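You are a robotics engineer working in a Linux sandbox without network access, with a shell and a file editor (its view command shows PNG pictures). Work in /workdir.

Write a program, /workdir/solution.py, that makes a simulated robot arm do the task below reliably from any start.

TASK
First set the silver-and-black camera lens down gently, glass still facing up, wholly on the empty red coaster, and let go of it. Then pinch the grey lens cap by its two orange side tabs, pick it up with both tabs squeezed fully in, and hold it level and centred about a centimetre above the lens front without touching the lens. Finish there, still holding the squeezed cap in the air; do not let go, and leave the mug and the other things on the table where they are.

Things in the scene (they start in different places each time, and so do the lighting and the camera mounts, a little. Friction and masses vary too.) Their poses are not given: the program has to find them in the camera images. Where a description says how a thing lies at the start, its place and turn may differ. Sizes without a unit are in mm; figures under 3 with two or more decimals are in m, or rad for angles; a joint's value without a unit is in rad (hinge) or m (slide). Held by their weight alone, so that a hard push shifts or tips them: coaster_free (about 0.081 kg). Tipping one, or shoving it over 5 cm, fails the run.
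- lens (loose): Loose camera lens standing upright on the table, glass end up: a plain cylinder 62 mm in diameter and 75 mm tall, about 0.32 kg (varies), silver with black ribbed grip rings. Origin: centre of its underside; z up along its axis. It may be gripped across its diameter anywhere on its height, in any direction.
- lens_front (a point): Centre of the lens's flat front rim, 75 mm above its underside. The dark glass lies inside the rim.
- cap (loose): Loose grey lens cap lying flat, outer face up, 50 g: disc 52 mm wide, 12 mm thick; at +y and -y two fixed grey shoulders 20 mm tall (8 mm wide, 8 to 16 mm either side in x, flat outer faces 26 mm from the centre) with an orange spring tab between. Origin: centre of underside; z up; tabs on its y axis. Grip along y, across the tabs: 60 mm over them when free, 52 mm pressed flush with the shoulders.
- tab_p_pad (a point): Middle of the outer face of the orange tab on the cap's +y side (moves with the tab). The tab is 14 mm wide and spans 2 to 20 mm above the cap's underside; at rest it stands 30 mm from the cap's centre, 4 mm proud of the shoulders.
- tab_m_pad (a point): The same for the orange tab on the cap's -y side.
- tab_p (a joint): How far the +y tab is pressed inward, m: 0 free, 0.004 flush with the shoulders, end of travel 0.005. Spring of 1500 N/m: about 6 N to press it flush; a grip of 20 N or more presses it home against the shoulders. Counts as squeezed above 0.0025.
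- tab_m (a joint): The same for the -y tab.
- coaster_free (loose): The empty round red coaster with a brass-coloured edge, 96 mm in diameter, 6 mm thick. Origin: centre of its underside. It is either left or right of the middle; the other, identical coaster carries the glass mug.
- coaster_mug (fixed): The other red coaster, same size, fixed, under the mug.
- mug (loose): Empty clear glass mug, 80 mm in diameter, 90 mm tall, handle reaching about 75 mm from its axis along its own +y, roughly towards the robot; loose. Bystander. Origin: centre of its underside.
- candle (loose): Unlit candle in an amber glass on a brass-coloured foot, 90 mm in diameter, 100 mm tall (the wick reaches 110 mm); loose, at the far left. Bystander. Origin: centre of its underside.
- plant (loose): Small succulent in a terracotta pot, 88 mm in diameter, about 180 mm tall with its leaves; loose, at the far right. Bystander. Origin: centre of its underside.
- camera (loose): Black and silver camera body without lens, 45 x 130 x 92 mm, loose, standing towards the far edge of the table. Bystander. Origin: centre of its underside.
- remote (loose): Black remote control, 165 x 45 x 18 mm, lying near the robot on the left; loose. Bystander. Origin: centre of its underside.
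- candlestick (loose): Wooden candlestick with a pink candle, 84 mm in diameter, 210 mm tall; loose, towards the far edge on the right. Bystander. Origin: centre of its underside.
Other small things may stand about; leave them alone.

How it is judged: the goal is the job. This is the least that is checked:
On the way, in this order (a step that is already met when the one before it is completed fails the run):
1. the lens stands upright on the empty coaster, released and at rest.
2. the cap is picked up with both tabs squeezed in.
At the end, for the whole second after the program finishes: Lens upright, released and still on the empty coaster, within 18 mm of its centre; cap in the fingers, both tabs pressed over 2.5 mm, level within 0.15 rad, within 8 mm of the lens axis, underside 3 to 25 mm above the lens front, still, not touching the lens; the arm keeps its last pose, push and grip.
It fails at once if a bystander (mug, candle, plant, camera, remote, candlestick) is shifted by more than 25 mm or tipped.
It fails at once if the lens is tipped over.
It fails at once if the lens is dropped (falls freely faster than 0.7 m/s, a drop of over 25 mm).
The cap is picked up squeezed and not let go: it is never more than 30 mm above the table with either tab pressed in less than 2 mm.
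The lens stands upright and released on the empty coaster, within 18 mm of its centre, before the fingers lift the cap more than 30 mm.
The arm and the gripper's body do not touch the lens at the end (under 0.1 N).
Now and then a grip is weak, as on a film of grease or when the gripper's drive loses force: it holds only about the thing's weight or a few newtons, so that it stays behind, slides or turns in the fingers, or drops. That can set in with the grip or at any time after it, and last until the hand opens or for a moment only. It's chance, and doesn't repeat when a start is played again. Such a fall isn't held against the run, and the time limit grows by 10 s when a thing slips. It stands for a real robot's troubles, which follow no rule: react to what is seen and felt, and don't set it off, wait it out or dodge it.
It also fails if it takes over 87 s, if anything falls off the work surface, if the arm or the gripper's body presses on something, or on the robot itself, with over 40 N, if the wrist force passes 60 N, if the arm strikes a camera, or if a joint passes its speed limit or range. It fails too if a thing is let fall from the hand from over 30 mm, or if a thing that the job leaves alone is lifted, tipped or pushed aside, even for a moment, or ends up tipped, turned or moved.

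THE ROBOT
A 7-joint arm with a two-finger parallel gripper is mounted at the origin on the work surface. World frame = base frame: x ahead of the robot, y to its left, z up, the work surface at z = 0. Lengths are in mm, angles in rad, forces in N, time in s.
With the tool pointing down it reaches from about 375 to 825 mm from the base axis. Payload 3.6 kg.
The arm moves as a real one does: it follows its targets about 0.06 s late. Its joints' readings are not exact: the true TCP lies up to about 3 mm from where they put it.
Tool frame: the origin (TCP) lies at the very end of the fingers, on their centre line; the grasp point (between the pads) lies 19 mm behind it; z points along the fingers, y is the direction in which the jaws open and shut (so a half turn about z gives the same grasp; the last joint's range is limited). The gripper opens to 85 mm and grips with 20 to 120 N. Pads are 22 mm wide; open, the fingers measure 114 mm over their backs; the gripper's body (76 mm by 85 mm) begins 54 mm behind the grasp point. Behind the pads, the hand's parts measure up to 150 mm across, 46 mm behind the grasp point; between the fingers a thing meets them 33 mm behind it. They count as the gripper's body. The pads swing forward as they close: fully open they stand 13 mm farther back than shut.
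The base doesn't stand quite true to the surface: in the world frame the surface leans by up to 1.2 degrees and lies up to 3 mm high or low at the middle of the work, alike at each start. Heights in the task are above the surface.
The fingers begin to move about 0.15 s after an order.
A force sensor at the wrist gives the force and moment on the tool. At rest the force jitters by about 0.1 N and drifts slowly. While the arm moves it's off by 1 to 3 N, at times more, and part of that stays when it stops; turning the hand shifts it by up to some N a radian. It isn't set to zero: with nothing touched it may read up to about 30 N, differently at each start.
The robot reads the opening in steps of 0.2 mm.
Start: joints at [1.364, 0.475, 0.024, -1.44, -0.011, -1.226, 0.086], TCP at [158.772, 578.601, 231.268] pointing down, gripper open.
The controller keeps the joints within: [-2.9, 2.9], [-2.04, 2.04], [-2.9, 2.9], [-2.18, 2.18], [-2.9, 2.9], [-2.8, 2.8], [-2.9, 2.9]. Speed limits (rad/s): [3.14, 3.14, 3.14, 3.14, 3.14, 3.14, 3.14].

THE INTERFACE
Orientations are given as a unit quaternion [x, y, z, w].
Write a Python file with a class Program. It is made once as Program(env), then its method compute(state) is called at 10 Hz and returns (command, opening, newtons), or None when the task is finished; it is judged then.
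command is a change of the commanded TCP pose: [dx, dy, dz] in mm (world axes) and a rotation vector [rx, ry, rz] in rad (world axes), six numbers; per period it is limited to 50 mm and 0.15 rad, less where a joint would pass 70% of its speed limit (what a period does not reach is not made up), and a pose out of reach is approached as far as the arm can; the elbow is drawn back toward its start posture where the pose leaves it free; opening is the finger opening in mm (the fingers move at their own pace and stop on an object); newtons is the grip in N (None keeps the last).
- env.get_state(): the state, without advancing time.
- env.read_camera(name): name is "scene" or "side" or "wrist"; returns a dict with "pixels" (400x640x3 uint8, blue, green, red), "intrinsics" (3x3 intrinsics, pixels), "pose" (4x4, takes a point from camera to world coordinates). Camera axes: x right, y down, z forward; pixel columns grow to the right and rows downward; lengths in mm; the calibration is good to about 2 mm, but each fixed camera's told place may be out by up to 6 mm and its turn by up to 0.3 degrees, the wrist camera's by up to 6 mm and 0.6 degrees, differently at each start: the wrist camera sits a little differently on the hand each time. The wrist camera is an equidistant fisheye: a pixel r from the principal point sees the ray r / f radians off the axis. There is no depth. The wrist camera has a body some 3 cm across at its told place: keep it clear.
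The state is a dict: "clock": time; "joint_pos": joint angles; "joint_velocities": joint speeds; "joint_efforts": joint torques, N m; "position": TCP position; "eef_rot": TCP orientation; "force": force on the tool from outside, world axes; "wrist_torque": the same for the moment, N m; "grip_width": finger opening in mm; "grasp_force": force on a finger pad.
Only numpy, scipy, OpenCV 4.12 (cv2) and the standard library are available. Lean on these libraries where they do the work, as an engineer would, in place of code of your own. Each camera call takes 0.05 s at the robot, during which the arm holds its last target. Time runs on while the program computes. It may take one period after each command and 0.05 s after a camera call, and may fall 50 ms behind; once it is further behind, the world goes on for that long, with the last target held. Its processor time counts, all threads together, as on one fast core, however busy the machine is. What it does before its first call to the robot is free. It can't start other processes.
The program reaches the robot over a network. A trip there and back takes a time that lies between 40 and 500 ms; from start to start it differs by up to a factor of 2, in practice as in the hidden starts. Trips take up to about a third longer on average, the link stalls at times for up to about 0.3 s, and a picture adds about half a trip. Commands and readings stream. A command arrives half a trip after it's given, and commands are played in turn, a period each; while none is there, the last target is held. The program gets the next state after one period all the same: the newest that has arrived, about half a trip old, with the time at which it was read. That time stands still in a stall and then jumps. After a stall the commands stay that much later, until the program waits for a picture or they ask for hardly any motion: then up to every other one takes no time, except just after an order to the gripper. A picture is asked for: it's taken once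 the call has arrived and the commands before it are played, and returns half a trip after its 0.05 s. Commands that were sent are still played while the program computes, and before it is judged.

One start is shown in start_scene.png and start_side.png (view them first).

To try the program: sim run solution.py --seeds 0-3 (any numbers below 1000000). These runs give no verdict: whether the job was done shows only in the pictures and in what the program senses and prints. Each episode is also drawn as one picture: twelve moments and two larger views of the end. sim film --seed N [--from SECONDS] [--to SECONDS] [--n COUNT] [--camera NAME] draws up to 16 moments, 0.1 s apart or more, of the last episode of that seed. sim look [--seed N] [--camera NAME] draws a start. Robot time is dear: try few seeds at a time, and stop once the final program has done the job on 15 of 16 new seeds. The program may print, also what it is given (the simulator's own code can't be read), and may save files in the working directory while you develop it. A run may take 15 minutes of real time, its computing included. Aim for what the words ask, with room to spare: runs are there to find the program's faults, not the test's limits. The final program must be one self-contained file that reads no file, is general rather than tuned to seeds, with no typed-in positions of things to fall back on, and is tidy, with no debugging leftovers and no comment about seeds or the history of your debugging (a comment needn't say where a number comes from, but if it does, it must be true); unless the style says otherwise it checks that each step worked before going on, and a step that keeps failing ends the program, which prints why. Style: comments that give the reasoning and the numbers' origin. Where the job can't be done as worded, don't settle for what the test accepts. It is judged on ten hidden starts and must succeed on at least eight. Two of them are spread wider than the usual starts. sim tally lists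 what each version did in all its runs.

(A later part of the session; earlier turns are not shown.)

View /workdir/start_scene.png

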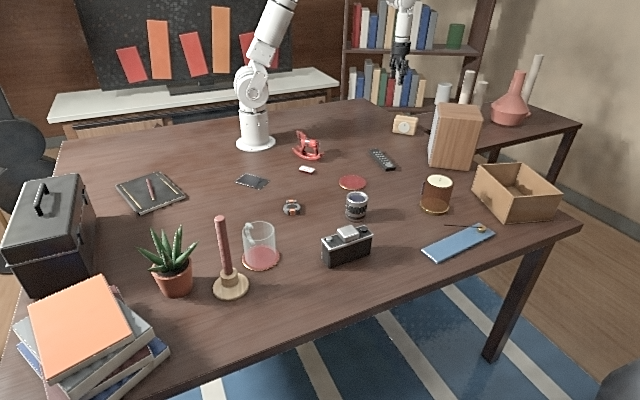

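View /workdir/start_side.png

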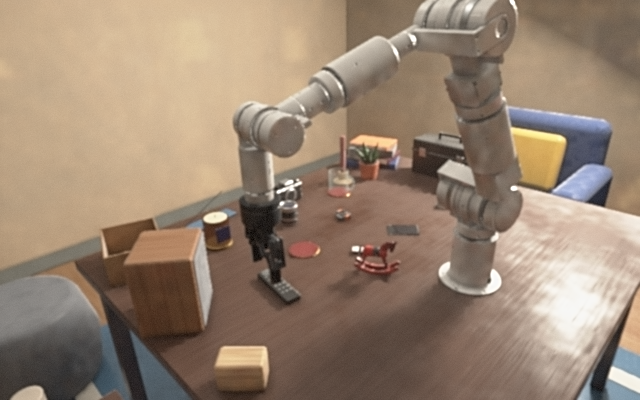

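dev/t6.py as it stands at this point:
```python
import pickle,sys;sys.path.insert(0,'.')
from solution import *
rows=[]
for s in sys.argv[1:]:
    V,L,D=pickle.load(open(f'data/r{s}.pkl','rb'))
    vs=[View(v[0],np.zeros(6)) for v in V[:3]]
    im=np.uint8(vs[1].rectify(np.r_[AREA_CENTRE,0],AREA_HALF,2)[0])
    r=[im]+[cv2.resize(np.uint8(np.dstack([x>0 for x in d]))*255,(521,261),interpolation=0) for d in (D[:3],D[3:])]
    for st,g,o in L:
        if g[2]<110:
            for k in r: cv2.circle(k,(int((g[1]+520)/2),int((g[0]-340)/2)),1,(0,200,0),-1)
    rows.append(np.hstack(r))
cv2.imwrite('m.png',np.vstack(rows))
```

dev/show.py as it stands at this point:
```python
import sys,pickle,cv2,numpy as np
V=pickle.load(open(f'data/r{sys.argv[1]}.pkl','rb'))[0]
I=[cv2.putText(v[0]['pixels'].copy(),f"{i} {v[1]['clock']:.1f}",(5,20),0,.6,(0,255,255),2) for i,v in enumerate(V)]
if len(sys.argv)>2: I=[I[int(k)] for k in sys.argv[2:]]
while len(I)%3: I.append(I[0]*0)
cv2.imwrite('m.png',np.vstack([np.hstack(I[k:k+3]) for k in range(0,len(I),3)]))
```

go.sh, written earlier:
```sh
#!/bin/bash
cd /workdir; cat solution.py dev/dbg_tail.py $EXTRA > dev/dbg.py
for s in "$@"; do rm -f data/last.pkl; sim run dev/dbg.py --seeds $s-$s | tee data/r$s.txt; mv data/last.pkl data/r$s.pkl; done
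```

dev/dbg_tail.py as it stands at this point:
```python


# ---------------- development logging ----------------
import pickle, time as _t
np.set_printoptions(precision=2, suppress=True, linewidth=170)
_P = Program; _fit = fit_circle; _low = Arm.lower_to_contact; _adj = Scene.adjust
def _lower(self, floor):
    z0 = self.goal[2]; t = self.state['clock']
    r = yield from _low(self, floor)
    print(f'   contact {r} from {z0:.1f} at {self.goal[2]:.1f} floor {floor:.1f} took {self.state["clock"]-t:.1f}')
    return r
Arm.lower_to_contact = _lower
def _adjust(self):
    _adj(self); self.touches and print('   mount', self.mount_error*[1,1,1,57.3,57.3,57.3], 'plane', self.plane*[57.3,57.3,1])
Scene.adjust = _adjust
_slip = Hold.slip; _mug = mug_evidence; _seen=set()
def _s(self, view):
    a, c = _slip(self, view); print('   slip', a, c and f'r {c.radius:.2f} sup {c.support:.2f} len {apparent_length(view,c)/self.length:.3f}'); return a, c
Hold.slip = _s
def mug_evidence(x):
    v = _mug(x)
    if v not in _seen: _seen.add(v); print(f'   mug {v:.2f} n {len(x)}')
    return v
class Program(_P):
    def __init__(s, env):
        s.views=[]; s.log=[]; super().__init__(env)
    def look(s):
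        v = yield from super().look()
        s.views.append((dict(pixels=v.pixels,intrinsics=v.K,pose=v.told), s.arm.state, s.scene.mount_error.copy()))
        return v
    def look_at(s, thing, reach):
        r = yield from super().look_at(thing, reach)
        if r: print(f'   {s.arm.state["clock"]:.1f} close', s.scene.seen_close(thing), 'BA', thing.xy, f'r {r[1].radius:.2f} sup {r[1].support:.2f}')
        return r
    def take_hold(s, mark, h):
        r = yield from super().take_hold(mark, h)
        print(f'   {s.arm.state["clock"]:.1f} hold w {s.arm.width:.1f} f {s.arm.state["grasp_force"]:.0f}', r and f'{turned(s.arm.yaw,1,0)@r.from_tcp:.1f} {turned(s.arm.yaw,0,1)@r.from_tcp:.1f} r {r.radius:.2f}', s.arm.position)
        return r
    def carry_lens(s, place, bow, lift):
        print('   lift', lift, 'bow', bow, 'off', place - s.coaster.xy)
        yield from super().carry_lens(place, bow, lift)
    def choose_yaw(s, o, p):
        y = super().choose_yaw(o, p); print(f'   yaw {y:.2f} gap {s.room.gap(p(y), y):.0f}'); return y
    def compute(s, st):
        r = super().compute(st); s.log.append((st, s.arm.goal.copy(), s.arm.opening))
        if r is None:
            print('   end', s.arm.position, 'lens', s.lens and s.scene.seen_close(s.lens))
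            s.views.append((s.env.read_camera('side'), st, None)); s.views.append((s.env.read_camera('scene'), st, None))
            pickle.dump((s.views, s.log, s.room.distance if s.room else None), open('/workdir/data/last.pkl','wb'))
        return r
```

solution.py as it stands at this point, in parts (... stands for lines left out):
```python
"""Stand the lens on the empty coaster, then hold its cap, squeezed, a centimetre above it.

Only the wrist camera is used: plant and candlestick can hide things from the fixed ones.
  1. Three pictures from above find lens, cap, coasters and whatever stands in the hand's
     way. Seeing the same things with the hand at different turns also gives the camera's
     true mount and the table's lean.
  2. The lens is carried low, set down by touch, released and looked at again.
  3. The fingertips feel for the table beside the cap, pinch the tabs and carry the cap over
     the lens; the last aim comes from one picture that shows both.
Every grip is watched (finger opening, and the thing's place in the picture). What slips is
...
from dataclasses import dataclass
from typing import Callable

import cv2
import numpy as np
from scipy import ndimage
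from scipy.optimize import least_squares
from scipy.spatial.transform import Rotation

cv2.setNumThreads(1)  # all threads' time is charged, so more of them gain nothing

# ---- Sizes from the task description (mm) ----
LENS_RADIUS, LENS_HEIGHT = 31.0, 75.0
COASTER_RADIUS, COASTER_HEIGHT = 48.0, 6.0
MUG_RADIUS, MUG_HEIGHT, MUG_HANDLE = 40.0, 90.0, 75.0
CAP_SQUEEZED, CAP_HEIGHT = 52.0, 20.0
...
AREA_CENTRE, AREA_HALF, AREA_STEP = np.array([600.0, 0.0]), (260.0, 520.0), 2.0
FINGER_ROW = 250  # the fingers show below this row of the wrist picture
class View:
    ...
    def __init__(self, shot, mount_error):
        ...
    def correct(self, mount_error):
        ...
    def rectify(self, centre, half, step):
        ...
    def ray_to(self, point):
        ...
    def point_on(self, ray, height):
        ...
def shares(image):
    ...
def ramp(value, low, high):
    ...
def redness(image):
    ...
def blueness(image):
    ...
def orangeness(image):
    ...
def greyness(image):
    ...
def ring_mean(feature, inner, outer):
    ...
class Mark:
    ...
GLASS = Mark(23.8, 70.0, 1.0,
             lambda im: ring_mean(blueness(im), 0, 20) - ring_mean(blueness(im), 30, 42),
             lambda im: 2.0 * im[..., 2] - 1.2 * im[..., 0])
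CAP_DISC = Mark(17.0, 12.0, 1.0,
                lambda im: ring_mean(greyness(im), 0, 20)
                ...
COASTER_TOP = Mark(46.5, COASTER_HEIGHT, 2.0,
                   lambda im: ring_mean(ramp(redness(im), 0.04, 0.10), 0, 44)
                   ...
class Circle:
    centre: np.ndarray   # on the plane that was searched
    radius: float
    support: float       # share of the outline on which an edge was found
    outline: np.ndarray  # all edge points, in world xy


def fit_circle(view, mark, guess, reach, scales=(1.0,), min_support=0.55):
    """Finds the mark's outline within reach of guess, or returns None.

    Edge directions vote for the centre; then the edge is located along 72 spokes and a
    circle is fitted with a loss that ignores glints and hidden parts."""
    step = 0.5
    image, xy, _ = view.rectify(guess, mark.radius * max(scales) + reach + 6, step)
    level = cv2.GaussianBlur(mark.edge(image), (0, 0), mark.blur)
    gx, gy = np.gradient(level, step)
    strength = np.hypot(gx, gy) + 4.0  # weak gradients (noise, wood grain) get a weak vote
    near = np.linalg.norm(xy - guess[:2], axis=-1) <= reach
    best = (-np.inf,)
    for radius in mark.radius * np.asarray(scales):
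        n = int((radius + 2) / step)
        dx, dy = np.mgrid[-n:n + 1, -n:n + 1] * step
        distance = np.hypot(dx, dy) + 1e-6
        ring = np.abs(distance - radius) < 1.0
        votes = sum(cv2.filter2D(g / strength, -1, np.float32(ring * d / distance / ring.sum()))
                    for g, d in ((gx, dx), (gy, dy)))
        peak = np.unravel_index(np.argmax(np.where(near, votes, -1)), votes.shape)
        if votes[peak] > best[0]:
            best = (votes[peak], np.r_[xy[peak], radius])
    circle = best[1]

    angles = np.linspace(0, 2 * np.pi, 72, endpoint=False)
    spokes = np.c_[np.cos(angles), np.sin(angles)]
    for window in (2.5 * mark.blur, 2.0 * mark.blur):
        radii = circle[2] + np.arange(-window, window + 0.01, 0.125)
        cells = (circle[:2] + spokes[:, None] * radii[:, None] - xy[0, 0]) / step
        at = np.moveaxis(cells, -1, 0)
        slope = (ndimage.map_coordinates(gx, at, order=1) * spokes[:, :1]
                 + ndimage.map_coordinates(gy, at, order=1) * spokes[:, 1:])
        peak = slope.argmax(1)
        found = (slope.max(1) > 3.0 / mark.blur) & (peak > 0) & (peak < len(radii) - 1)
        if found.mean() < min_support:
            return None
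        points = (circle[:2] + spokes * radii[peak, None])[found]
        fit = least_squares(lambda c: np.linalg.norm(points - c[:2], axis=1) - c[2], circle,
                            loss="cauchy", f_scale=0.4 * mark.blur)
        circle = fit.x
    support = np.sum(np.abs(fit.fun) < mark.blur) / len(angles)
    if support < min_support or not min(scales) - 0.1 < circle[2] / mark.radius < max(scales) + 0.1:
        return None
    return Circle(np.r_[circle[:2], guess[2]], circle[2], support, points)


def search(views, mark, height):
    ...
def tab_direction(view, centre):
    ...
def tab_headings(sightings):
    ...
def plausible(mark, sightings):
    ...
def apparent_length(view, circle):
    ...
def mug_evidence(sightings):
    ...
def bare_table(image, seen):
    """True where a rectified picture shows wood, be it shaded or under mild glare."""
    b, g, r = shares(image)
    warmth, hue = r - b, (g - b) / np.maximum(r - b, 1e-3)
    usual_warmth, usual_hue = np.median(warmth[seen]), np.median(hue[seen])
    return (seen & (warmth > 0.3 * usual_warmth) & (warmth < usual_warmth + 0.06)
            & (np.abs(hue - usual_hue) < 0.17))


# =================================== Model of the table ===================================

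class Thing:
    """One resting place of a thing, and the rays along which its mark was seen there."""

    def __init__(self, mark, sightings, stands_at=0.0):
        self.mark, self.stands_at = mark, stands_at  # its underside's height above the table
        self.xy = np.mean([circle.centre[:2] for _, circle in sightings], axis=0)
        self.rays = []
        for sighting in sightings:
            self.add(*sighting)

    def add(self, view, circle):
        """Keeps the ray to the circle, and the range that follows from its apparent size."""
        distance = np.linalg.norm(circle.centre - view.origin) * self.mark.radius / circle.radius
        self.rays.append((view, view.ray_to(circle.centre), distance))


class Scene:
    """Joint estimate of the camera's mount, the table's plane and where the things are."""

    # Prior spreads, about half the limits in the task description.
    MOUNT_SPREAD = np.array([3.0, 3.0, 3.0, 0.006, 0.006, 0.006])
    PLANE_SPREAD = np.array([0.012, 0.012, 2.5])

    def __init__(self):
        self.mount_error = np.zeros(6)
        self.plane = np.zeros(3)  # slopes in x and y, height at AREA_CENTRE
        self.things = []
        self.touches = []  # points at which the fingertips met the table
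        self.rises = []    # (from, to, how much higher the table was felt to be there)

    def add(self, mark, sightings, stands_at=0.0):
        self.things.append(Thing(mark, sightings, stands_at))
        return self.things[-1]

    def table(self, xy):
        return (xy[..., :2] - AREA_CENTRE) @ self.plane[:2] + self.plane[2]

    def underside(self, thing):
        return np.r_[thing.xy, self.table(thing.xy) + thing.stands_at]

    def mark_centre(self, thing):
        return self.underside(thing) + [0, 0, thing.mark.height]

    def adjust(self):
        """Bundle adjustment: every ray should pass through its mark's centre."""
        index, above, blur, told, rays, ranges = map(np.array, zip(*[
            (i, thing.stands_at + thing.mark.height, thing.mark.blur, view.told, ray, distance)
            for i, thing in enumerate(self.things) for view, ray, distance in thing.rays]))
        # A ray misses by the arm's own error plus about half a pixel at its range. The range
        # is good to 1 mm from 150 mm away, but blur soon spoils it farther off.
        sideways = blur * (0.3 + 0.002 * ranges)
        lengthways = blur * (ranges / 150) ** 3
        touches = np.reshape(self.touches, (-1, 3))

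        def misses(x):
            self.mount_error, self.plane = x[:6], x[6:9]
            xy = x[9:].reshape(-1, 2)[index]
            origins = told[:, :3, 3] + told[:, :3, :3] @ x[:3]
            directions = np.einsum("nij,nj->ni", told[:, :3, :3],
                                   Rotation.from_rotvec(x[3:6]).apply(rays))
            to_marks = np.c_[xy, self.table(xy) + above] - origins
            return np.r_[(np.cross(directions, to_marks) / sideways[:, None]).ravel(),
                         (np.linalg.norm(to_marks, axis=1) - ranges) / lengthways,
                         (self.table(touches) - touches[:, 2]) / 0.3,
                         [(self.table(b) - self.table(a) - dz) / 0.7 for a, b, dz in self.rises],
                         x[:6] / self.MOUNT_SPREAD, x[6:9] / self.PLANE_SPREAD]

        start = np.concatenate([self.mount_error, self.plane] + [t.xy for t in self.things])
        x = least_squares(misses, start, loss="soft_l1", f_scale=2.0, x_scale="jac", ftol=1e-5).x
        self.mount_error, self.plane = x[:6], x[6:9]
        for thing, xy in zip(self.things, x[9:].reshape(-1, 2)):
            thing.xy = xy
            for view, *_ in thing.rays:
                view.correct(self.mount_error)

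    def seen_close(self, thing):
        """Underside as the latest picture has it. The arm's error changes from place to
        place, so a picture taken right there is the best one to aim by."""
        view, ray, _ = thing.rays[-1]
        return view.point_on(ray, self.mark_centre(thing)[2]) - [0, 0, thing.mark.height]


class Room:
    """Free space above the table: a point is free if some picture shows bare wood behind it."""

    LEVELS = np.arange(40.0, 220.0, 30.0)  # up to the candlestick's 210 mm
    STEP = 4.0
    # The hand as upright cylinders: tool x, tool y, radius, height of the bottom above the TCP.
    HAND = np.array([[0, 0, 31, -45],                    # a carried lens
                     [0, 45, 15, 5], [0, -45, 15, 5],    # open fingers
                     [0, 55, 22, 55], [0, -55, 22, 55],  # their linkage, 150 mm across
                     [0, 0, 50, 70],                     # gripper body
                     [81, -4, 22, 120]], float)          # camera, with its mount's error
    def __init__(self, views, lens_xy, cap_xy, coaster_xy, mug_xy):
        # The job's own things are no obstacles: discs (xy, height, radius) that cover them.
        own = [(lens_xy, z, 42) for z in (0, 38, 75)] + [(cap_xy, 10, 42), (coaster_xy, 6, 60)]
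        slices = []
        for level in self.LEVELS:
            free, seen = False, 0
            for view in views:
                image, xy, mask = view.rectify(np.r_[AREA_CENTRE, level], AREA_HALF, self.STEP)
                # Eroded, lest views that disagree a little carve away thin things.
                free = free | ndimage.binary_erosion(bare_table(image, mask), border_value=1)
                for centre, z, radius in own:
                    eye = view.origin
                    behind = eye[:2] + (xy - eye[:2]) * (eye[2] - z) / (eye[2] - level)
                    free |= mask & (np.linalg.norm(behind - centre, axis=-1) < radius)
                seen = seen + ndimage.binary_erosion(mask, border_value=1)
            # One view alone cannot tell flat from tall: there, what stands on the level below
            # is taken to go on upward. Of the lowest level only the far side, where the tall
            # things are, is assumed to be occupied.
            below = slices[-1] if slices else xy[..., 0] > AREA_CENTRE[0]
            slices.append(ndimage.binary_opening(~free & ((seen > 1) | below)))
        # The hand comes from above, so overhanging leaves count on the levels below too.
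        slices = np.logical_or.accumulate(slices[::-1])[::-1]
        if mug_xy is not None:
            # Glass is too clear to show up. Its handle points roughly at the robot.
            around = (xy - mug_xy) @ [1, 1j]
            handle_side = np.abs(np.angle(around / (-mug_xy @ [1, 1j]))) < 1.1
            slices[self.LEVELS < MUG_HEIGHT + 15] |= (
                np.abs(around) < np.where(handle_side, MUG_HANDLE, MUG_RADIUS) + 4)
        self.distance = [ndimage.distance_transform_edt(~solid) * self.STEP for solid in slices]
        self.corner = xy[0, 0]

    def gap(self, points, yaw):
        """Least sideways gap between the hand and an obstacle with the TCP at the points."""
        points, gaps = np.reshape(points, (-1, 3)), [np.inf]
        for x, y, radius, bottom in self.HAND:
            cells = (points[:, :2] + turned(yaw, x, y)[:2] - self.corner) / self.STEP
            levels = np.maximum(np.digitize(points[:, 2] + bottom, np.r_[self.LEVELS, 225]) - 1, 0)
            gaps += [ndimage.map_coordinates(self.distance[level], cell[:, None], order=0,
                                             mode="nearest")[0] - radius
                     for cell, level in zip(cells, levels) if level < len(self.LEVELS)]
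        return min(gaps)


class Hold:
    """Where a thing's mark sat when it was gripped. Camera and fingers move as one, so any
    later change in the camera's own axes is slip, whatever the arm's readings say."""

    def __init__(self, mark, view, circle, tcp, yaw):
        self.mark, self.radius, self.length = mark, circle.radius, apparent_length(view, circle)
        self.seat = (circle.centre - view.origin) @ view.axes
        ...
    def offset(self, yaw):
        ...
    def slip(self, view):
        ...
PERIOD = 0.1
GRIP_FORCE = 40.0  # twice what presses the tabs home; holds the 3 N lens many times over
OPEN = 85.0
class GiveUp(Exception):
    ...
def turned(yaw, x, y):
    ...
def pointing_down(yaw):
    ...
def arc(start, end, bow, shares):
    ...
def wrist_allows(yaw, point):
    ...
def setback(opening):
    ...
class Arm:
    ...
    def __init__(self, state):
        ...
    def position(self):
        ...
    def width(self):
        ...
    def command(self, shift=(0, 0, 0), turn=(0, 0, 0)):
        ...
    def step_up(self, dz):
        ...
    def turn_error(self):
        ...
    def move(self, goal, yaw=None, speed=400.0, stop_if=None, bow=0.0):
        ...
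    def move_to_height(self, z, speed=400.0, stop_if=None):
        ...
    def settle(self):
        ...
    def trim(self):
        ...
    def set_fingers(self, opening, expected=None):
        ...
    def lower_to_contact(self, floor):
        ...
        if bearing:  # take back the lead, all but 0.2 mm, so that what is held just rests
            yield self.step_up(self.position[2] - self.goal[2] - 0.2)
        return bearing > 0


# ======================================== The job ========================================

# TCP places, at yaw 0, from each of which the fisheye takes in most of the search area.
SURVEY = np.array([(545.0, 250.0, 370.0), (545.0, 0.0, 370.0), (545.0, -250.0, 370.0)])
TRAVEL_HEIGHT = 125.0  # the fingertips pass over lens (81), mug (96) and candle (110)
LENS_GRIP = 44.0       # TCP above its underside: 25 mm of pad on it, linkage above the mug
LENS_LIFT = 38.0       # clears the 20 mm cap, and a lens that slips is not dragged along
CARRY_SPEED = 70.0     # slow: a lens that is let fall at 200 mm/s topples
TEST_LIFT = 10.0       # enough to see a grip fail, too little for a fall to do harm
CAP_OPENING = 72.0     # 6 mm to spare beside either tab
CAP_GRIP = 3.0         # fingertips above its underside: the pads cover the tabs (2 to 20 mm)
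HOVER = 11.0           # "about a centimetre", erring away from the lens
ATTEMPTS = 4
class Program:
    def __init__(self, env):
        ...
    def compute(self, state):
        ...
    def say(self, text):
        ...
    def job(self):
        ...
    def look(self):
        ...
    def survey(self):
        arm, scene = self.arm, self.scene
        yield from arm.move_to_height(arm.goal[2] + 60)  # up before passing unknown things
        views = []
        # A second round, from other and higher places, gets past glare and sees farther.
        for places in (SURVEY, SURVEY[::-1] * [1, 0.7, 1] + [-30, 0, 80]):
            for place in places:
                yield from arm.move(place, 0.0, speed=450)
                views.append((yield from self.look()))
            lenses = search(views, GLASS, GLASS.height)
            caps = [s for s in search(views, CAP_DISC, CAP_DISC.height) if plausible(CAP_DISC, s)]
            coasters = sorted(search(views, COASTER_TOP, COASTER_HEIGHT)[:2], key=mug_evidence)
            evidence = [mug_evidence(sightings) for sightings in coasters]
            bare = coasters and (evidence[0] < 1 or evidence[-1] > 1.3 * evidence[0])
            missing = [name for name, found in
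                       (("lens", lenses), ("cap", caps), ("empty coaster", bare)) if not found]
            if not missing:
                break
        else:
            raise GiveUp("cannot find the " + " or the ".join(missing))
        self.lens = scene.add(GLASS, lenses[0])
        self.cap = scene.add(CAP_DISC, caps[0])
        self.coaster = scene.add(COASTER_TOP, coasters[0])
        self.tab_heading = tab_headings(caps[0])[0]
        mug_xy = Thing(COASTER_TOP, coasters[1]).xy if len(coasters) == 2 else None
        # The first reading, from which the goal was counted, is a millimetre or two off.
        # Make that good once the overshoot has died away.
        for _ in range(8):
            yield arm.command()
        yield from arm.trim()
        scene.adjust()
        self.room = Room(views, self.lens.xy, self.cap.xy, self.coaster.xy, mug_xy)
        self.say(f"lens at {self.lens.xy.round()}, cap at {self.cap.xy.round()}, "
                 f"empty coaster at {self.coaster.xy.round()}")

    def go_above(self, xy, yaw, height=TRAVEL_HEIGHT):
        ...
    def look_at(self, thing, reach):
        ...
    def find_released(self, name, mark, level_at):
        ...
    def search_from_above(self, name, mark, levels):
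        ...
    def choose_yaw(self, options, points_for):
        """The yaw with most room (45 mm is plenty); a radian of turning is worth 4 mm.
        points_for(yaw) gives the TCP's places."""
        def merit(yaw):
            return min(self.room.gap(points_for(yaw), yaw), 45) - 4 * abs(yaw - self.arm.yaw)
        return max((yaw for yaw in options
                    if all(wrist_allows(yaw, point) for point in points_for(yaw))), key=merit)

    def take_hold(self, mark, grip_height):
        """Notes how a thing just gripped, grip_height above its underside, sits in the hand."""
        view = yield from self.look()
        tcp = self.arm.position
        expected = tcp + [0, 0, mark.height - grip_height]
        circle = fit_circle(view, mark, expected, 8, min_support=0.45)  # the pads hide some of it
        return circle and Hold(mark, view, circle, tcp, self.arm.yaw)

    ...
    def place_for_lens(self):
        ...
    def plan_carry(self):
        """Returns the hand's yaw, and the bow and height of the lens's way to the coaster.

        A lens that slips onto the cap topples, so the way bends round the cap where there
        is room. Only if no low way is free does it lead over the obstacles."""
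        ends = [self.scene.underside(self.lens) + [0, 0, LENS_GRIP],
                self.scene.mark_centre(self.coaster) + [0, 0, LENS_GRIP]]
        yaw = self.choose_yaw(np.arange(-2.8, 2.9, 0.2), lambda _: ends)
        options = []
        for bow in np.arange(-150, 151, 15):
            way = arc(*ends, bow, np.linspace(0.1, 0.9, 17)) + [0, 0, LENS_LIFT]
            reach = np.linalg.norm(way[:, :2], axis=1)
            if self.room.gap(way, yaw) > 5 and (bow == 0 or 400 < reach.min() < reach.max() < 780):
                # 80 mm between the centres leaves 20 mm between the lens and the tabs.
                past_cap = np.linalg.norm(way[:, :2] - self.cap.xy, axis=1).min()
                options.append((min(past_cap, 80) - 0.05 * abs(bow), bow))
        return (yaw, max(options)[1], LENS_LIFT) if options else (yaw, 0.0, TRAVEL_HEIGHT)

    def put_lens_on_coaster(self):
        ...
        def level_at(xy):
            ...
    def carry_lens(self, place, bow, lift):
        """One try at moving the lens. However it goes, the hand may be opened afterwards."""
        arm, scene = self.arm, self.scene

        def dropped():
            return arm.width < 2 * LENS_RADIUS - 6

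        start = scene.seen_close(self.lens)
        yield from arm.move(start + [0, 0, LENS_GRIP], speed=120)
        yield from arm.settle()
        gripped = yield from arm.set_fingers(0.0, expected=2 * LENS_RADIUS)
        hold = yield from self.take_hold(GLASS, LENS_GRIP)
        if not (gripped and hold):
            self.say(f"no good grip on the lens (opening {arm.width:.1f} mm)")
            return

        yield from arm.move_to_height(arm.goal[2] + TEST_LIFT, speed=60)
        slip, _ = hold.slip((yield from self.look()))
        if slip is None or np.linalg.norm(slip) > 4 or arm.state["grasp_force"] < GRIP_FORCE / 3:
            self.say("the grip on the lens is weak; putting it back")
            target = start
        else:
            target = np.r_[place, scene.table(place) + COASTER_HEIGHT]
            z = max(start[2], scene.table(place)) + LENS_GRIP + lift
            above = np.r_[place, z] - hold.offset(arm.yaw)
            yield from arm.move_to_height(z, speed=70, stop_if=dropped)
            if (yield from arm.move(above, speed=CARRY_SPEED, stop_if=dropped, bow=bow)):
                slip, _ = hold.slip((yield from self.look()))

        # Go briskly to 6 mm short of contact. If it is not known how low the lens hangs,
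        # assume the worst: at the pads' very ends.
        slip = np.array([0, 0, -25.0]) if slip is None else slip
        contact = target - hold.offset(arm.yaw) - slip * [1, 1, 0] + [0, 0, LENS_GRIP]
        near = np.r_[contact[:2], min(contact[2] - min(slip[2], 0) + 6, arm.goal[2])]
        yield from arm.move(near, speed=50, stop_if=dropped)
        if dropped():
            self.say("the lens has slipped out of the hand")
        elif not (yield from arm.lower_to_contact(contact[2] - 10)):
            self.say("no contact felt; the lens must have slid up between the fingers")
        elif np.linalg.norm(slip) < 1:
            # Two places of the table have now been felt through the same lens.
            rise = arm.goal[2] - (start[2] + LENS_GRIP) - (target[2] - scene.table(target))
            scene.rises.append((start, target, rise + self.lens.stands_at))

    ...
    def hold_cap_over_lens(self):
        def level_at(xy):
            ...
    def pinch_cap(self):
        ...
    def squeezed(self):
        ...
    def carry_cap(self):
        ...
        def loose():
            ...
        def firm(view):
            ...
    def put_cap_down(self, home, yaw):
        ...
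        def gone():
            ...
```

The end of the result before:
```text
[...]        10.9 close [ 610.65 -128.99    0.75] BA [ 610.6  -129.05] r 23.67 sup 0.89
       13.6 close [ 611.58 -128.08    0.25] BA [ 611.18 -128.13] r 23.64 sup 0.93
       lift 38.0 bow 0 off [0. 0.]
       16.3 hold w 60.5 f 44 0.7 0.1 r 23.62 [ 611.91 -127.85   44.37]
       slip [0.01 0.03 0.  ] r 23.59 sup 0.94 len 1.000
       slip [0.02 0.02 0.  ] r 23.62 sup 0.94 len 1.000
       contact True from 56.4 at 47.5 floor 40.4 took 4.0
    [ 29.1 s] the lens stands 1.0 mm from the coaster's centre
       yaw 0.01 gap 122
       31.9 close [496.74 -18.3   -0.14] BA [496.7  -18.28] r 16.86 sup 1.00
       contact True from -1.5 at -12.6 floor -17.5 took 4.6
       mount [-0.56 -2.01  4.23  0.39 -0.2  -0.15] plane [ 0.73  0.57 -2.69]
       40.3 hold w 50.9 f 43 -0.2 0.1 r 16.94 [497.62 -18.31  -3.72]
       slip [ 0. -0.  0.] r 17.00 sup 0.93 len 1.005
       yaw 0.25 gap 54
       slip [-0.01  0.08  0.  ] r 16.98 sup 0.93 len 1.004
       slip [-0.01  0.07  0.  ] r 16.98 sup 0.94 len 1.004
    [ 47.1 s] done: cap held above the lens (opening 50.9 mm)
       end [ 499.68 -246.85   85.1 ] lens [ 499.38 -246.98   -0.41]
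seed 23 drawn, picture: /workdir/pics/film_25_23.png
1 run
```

```bash
cd /workdir; python3 dev/t6.py 15 26 23; cp m.png m2.png; python3 dev/show.py 15 2 12 13 17 18 -2 ; cat > dev/t8.py <<'E'
import pickle,sys,glob;sys.path.insert(0,'.')
from solution import *
import solution
f0=solution.fit_circle
solution.fit_circle=lambda v,m,g,r:f0(v,m,g,r,min_support=.2)
for f in sorted(glob.glob('data/r[0-9]*.pkl')):
    V=[View(r[0],np.zeros(6)) for r in pickle.load(open(f,'rb'))[0][:3]]
    print(f,[(c[0][1].centre[:2].round().tolist(),[round(float(k.support),2) for v,k in c]) for c in search(V,COASTER_TOP,6)])
E
python3 dev/t8.py
```

View /workdir/m2.png

View /workdir/m.png

```text
data/r0.pkl [([506.0, -327.0], [0.68, 0.82]), ([487.0, 368.0], [0.68, 0.68])]
data/r10.pkl [([576.0, 332.0], [0.56, 0.78, 0.72]), ([626.0, -241.0], [0.82, 0.89]), ([872.0, -463.0], [0.22])]
data/r12.pkl [([571.0, 273.0], [0.89, 0.9, 0.85]), ([589.0, -244.0], [0.61, 0.78, 0.78])]
data/r15.pkl [([639.0, -233.0], [0.67, 0.69, 0.85]), ([607.0, 194.0], [0.58, 0.69, 0.69]), ([728.0, -334.0], [0.31, 0.36])]
data/r18.pkl [([629.0, 206.0], [0.88, 0.67, 0.85]), ([463.0, -276.0], [0.64, 0.74]), ([653.0, -423.0], [0.26, 0.44])]
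data/r2.pkl [([547.0, -283.0], [0.89, 0.78]), ([583.0, 281.0], [0.46, 0.58, 0.6]), ([852.0, -301.0], [0.24])]
data/r20.pkl [([607.0, 126.0], [0.92, 0.97, 0.92]), ([449.0, -223.0], [0.72, 0.75, 0.68]), ([857.0, -475.0], [0.25])]
data/r22.pkl [([508.0, 371.0], [0.86, 0.93, 0.85]), ([483.0, -237.0], [0.61, 0.67, 0.62])]
data/r23.pkl [([495.0, -252.0], [0.76, 0.71, 0.92]), ([484.0, 340.0], [0.54, 0.6, 0.54])]
data/r24.pkl [([432.0, 306.0], [0.88, 0.9, 0.85]), ([447.0, -287.0], [0.62, 0.67, 0.68])]
data/r26.pkl [([593.0, 247.0], [0.64, 0.5, 0.5]), ([537.0, -258.0], [0.82, 0.82])]
data/r3.pkl [([412.0, 251.0], [0.86, 0.93, 0.79]), ([515.0, -306.0], [0.83, 0.72])]
data/r5.pkl [([405.0, 286.0], [0.78, 0.88, 0.9]), ([640.0, -231.0], [0.74, 0.72, 0.6]), ([856.0, -484.0], [0.35])]
data/r6.pkl [([404.0, -206.0], [0.68, 0.76, 0.99]), ([562.0, 236.0], [0.75, 0.58, 0.43])]
```

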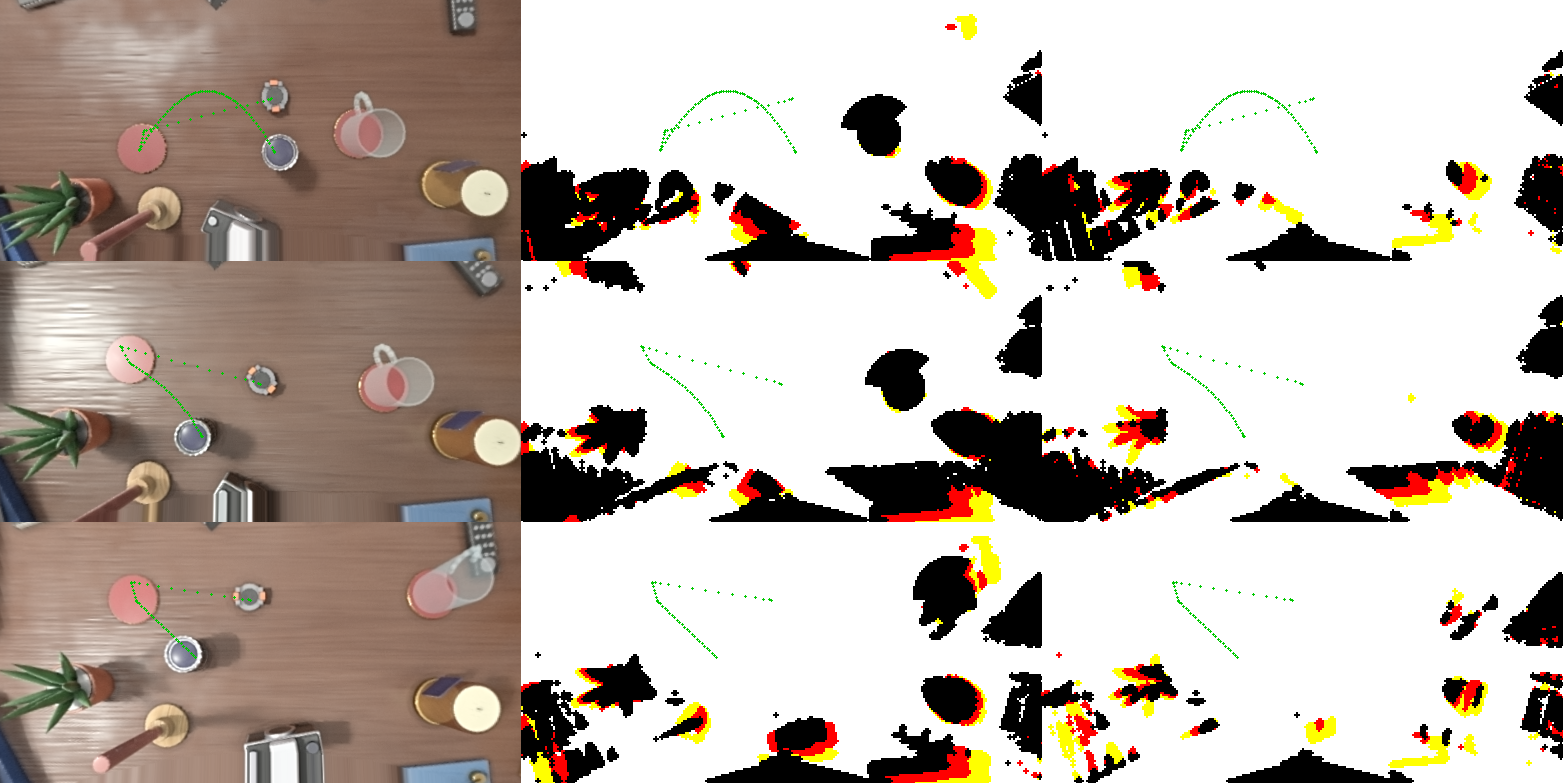

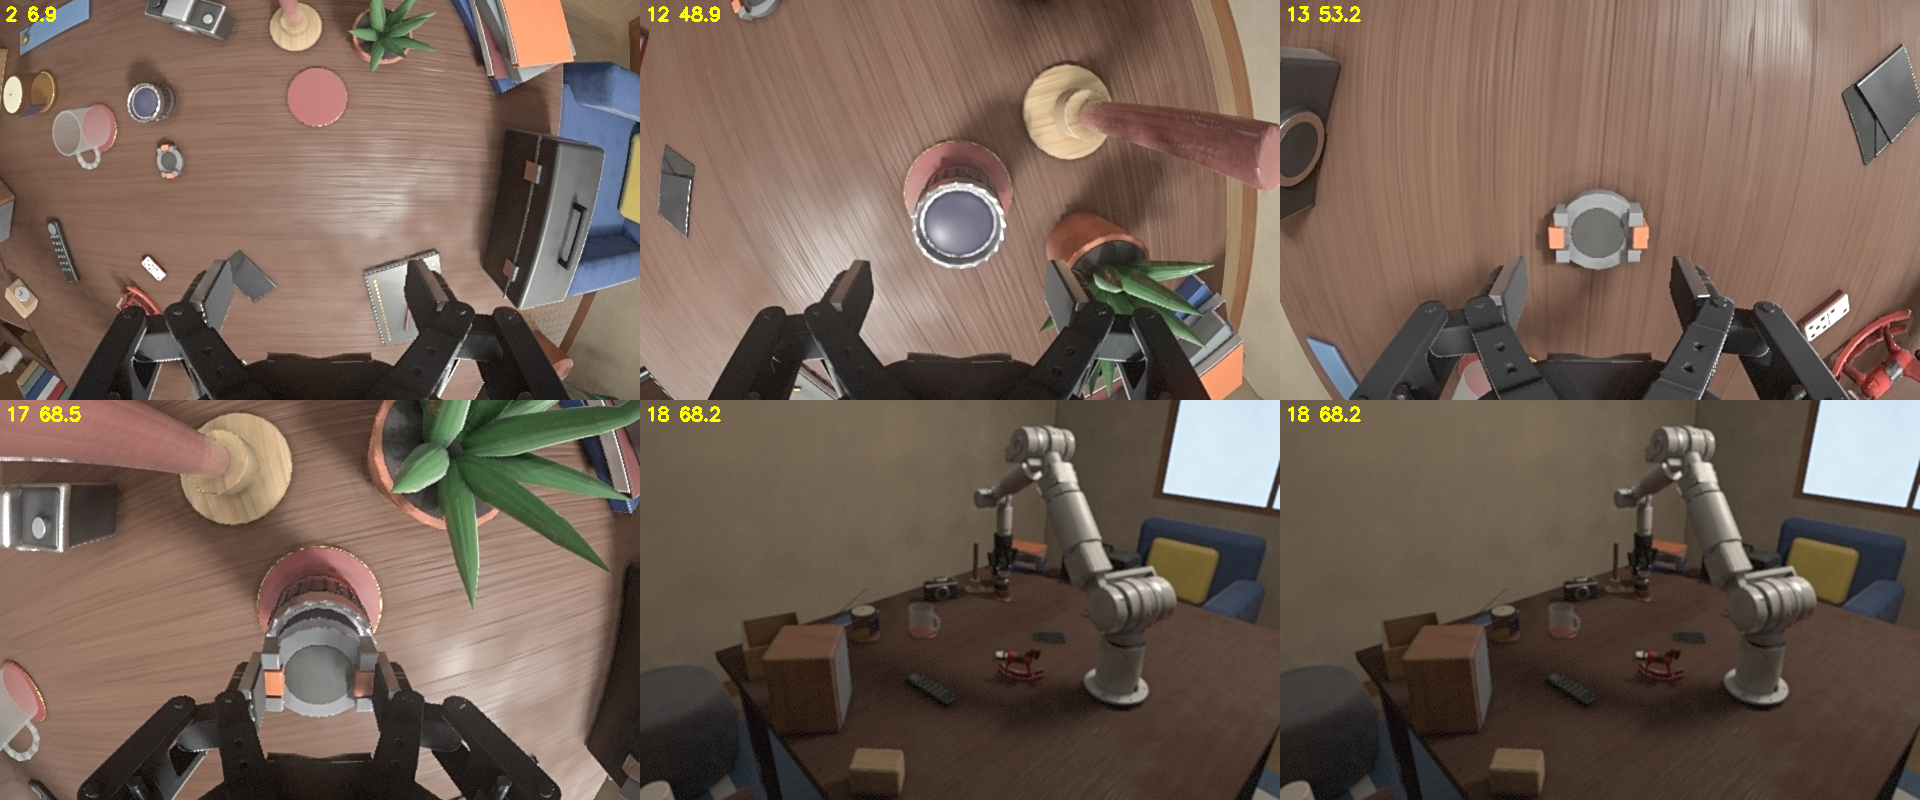

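```bash
cd /workdir; python3 - <<'E'
s=open('solution.py').read()
def rep(a,b):
    global s
    assert s.count(a)==1,(s.count(a),a)
    s=s.replace(a,b)
def between(a,b,new):
    global s
    i=s.index(a);j=s.index(b,i) if b else len(s)
    s=s[:i]+new+s[j:]
between("    def gap(self","class Hold:",'''    def gaps(self, points, yaw):
        """Sideways gap to the nearest obstacle, for each part of the hand and TCP point."""
        points, gaps = np.reshape(points, (-1, 3)), []
        for x, y, radius, bottom in self.HAND:
            cells = (points[:, :2] + turned(yaw, x, y)[:2] - self.corner) / self.STEP
            level = np.maximum(np.digitize(points[:, 2] + bottom, self.LEVELS) - 1, 0)
            gap = ndimage.map_coordinates(self.distance, [level, *cells.T], order=0, mode="nearest")
            gaps.append(np.where(points[:, 2] + bottom < self.TOP, gap - radius, np.inf))
        return np.array(gaps)


''')
rep("    LEVELS = np.arange(40.0, 220.0, 30.0)  # up to the candlestick's 210 mm\n","    TOP = 225.0  # above the tallest thing, the 210 mm candlestick\n    LEVELS = np.arange(40.0, 200.0, 30.0)\n")
rep("self.distance = [ndimage.distance_transform_edt(~solid) * self.STEP for solid in slices]","self.distance = self.STEP * np.array([ndimage.distance_transform_edt(~s) for s in slices])")
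between('''        """The yaw with most room''',"    def take_hold",'''        """The yaw with most room at the TCP places points_for(yaw), turning no more than need be.

        Every part of the hand with under 50 mm of room adds to the cost. The least gap alone
        would not do: two overlapping outlines can feign an obstacle that no yaw escapes."""
        def cost(yaw):
            lacking = np.clip(50 - self.room.gaps(points_for(yaw), yaw), 0, None)
            return np.sum(lacking ** 2) + 100 * abs(yaw - self.arm.yaw)
        return min((yaw for yaw in options
                    if all(wrist_allows(yaw, point) for point in points_for(yaw))), key=cost)

''')
rep('''            if self.room.gap(way, yaw) > 5 and (bow == 0 or 400 < reach.min() < reach.max() < 780):
''','''            # Close to the ends there is no choice of way.
            midway = way[cdist(way[:, :2], np.array(ends)[:, :2]).min(1) > 60]
            if (np.all(self.room.gaps(midway, yaw) > 5)
                    and (bow == 0 or 400 < reach.min() < reach.max() < 780)):
''')
rep("from scipy.spatial.transform","from scipy.spatial.distance import cdist\nfrom scipy.spatial.transform")
rep("min_support=0.55","min_support=0.5")
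rep('''        if slip is None or np.linalg.norm(slip) > 4 or''','''        if slip is not None and slip[2] < 1 - TEST_LIFT:
            self.say("the grip is weak: the lens has stayed behind")
            return
        if slip is None or np.linalg.norm(slip) > 4 or''')
open('solution.py','w').write(s)
t=open('dev/dbg_tail.py').read()
t=t.replace("s.room.gap(p(y), y)","s.room.gaps(p(y), y).min()")
open('dev/dbg_tail.py','w').write(t)
E
awk 'length>100{print FILENAME": "FNR}' solution.py
cat > dev/t9.py <<'E'
import pickle,sys,glob,re;sys.path.insert(0,'.')
from solution import *
np.set_printoptions(precision=0,suppress=True,linewidth=170)
class Env:
    def __init__(s,V): s.V=V;s.i=0
    def get_state(s): return s.V[max(s.i-1,0)][1]
    def read_camera(s,n): s.i+=1;return s.V[s.i-1][0]
for f in sorted(glob.glob('data/r[0-9]*.pkl'))[1:]:
    V=pickle.load(open(f,'rb'))[0];p=Program(Env(V));p.arm.settle=lambda:iter(());p.arm.trim=lambda:iter(());p.say=lambda t:0
    for _ in p.survey():pass
    yaw,bow,lift=p.plan_carry();c=p.scene.mark_centre(p.coaster);fr=c+[0,0,75]
    y2=p.choose_yaw(np.arange(-4,4.1,.25),lambda y:[fr+[0,0,11],fr+[0,0,25]-turned(y,40,0)])
    print(f,p.lens.xy,p.coaster.xy,f'yaw {yaw:.1f} bow {bow} lift {lift}',p.room.gaps([p.scene.underside(p.lens)+[0,0,44],c+[0,0,44]],yaw).min(1),'final',y2,p.room.gaps(fr+[0,0,11],y2).min(1))
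E
python3 dev/t9.py
```

```text
data/r10.pkl [681. -28.] [ 625. -243.] yaw -0.2 bow -60 lift 38.0 [ 13.  30.  34.  22.  29.  -6. -16.] final -0.25 [ 28.  30.  43.  26.  37.   9. -13.]
data/r12.pkl [680.  -6.] [573. 272.] yaw -1.6 bow -45 lift 38.0 [49. 78. 35. 70. 23. 30. 50.] final 1.25 [63. 50. 64. 37. 54. 44. 39.]
data/r15.pkl [642.  34.] [ 639. -235.] yaw -2.0 bow -60 lift 38.0 [12. 53.  5. 42. -9. -7. 46.] final -0.25 [ 12.  34.  21.  30.  16.  -7. -14.]
data/r18.pkl [549. -36.] [630. 207.] yaw -1.0 bow -75 lift 38.0 [ 78. 132.  61. 115.  46.  59.  95.] final 2.0 [ 78.  58. 131.  42. 132.  59.  58.]
data/r2.pkl [ 549. -126.] [ 548. -283.] yaw 2.0 bow 0 lift 38.0 [ 63.  56. 108.  46. 110.  44. 140.] final 0.25 [ 63.  50. 111.  40. 111.  44.  32.]
data/r20.pkl [ 571. -190.] [606. 126.] yaw 0.0 bow -30 lift 38.0 [41. 57. 74. 52. 72. 22. 62.] final 0.0 [126. 160. 101. 149.  87. 107.  71.]
data/r22.pkl [ 629. -118.] [507. 372.] yaw 0.4 bow 150 lift 38.0 [-11.  36.  17.  40.   6. -30.  29.] final 2.5 [-11.   9.  13.  -4.  15. -30.  32.]
data/r23.pkl [ 608. -130.] [ 496. -249.] yaw 0.0 bow 0 lift 38.0 [ 69.  62. 108.  52. 107.  58.  40.] final 0.25 [ 86.  81. 134.  74. 132.  83.  57.]
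data/r24.pkl [577.  19.] [431. 306.] yaw 1.6 bow 0 lift 38.0 [ 35.  55.  37.  44. 121.  49.  55.] final 1.75 [ 35.  51.  45.  37. 126.  49.  66.]
data/r26.pkl [ 684. -115.] [ 539. -259.] yaw -2.6 bow -15 lift 38.0 [33. 65. 25. 64. 16. 14. 86.] final 0.5 [ 64.  59. 117.  50. 118.  45.  42.]
data/r3.pkl [619.  38.] [413. 250.] yaw -1.2 bow 0 lift 38.0 [ 25.  56.  49. 216. 119. 142. 134.] final 1.75 [ 25.  62.  50. 160. 233. 164. 142.]
data/r5.pkl [552. 173.] [404. 286.] yaw -1.6 bow 0 lift 38.0 [-15.  30.  32.  34.  35. -34. 196.] final 1.5 [-15.  32.  30. 148. 200. 141. 104.]
data/r6.pkl [601. 122.] [ 401. -208.] yaw -0.8 bow 45 lift 38.0 [29. 55. 47. 54. 43. 10. 46.] final 0.0 [ 94.  69. 153.  51. 158.  75. 176.]
```

```bash
cd /workdir; cat >> dev/t9.py <<'E'
    if f[6:8] in ('10','15','22','5.'):
        vs=[View(v[0],p.scene.mount_error) for v in V[:3]]
        r=[]
        for v in vs:
            im,xy,m=v.rectify(np.r_[AREA_CENTRE,130],AREA_HALF,2.67);b=bare_table(im,m)
            im[b]*=.3;im[~m]=(60,0,0);r.append(np.uint8(im))
        D=p.room.distance
        r+=[cv2.resize(np.uint8(np.dstack([x>0 for x in d]))*255,r[0].shape[1::-1],interpolation=0) for d in (D[:3],D[3:])]
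        for q in (p.lens.xy,p.coaster.xy):
          for x,y,rad,_ in Room.HAND[3:]:
            g=q+turned(yaw,x,y)[:2];cv2.circle(r[-1],(int((g[1]+520)/2.67),int((g[0]-340)/2.67)),int(rad/2.67),(0,160,0))
        globals().setdefault('rows',[]).append(np.hstack(r))
cv2.imwrite('m.png',np.vstack(rows))
E
python3 dev/t9.py >/dev/null
```

View /workdir/m.png

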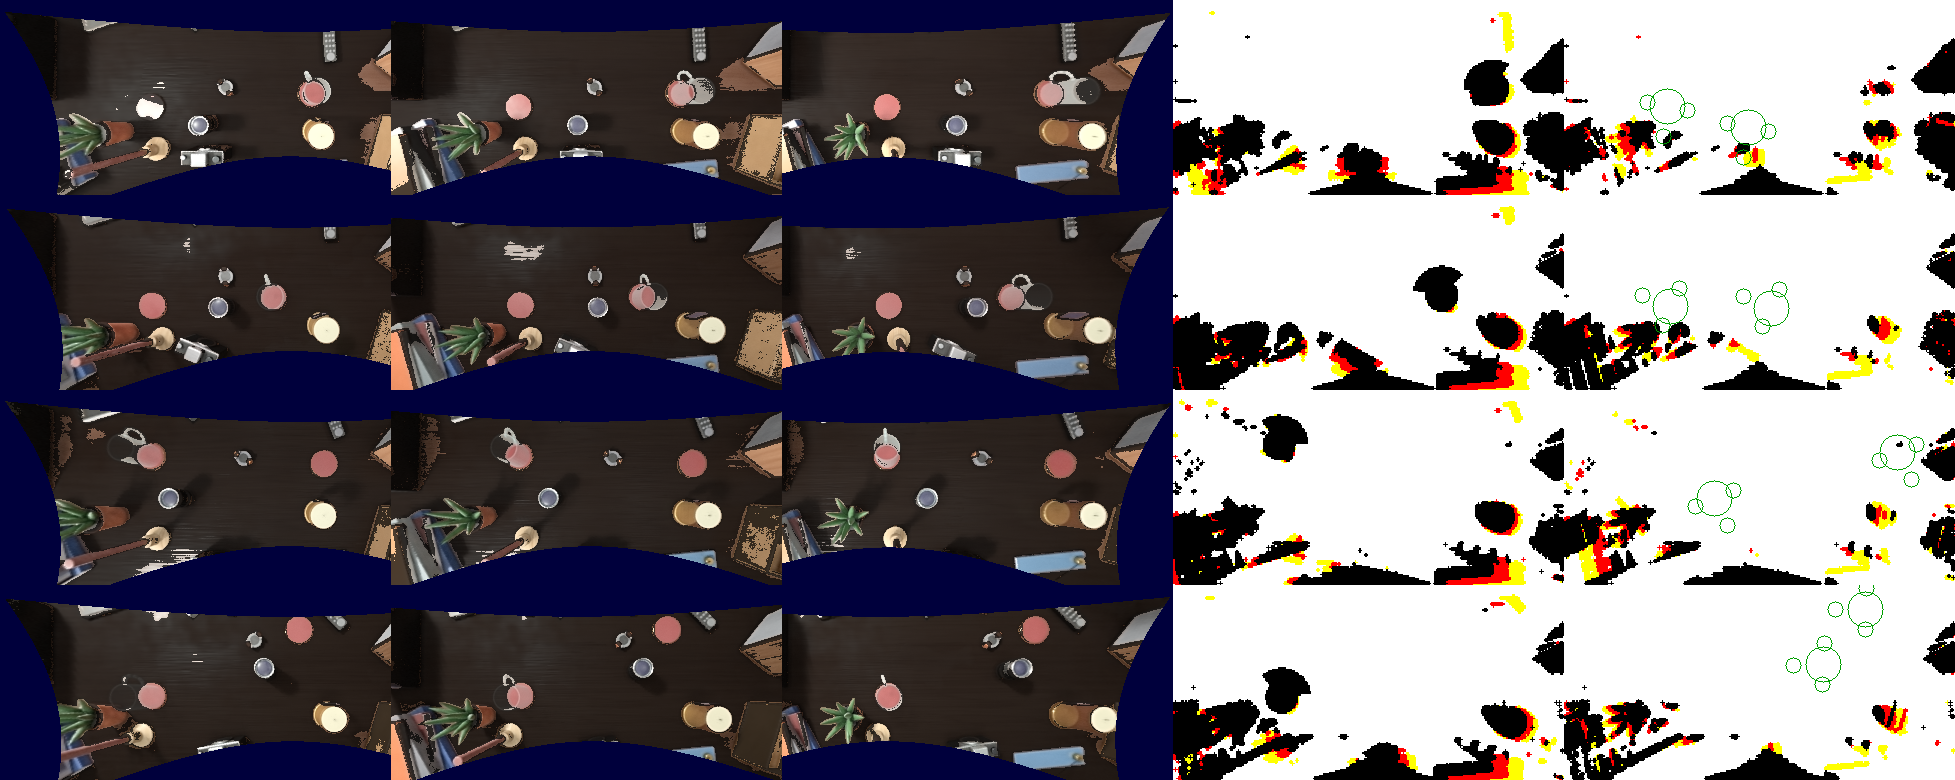

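```bash
cd /workdir; python3 - <<'E'
s=open('solution.py').read()
def rep(a,b):
    global s
    assert s.count(a)==1,(s.count(a),a)
    s=s.replace(a,b)
rep('''search area.
SURVEY = np.array([(545.0, 250.0, 370.0), (545.0, 0.0, 370.0), (545.0, -250.0, 370.0)])''','''search area.
# The last is out of line with the rest, or things standing in a row would hide the gaps
# between them; it also looks down on the far side, where the tall things are.
SURVEY = np.array([(535, 250, 370), (535, 0, 370), (535, -250, 370), (670, -130, 370)], float)''')
rep("1. Three pictures","1. Four pictures")
rep('''            slices.append(ndimage.binary_opening(~free & ((seen > 1) | below)))
''','''            blobs, _ = ndimage.label(ndimage.binary_opening(~free & ((seen > 1) | below)))
            # Specks smaller than the candlestick's thin candle are glints.
            slices.append((blobs > 0) & (np.bincount(blobs.ravel())[blobs] * self.STEP ** 2 > 250))
''')
rep("[1, 0.7, 1] + [-30, 0, 80]","[1, 0.7, 1] + [-40, 0, 70]")
open('solution.py','w').write(s)
E
awk 'length>100{print FILENAME": "FNR}' solution.py; dev/go.sh 10 15 | grep -v "slip \[\|close"; python3 dev/t6.py 10 15
```

View /workdir/m.png

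```text
seed 10: ran (60.56 s, 0.64 s of it while the program computed)
  peaks (forces smoothed over 0.04 s; joint_speed as a share of its limit): {'wrist_N': 10.75, 'joint_speed': 0.34}
  printed:
       mug 1.69 n 4
       mug 0.53 n 3
    [ 10.8 s] lens at [681. -28.], cap at [556.  26.], empty coaster at [ 625. -243.]
       yaw -0.40 gap -6
       lift 38.0 bow -15 off [0. 0.]
       18.9 hold w 61.2 f 20 0.1 -0.1 r 23.64 [686.6  -32.25  42.12]
    [ 20.1 s] the grip is weak: the lens has stayed behind
    [ 22.6 s] the lens stands 221.7 mm from the coaster's centre
       yaw -0.40 gap -11
       lift 38.0 bow -30 off [0. 0.]
       26.8 hold w 60.7 f 44 0.0 -0.1 r 23.64 [686.59 -32.77  41.97]
       contact True from 60.6 at 52.3 floor 38.0 took 4.2
    [ 40.7 s] the lens stands 1.1 mm from the coaster's centre
       yaw -0.94 gap 118
       contact True from -2.9 at -11.0 floor -18.9 took 3.9
       mount [ 2.64 -2.27 -2.68  0.19  0.19  0.28] plane [-0.02  0.24 -2.78]
       51.5 hold w 50.9 f 42 0.3 -0.1 r 16.80 [561.13  22.16  -2.22]
       yaw -0.43 gap -14
    [ 58.3 s] done: cap held above the lens (opening 50.9 mm)
       end [ 629.16 -247.72   87.55] lens [ 629.96 -248.06    2.15]
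seed 10 drawn, picture: /workdir/pics/film_26_10.png
1 run
seed 15: ran (56.39 s, 0.8 s of it while the program computed)
  peaks (forces smoothed over 0.04 s; joint_speed as a share of its limit): {'wrist_N': 13.68, 'joint_speed': 0.45}
  printed:
       mug 0.40 n 4
       mug 1.72 n 4
    [ 10.5 s] lens at [642.  34.], cap at [536.  28.], empty coaster at [ 639. -234.]
       yaw 2.00 gap 7
       lift 38.0 bow 0 off [0. 0.]
       19.1 hold w 60.5 f 44 0.6 -0.8 r 23.89 [644.96  29.3   44.82]
       contact True from 56.8 at 48.7 floor 40.8 took 3.8
    [ 33.7 s] the lens stands 0.4 mm from the coaster's centre
       yaw -1.48 gap 56
       contact True from -0.6 at -11.5 floor -16.6 took 4.6
       mount [4.08 0.52 4.21 0.57 0.2  0.03] plane [ 0.1   0.31 -3.06]
       47.1 hold w 50.9 f 43 0.1 -0.2 r 16.94 [538.92  21.62  -2.57]
       yaw -0.23 gap -14
    [ 54.2 s] done: cap held above the lens (opening 50.9 mm)
       end [ 641.66 -240.17   86.76] lens [ 641.52 -240.26    1.72]
seed 15 drawn, picture: /workdir/pics/film_27_15.png
1 run
```

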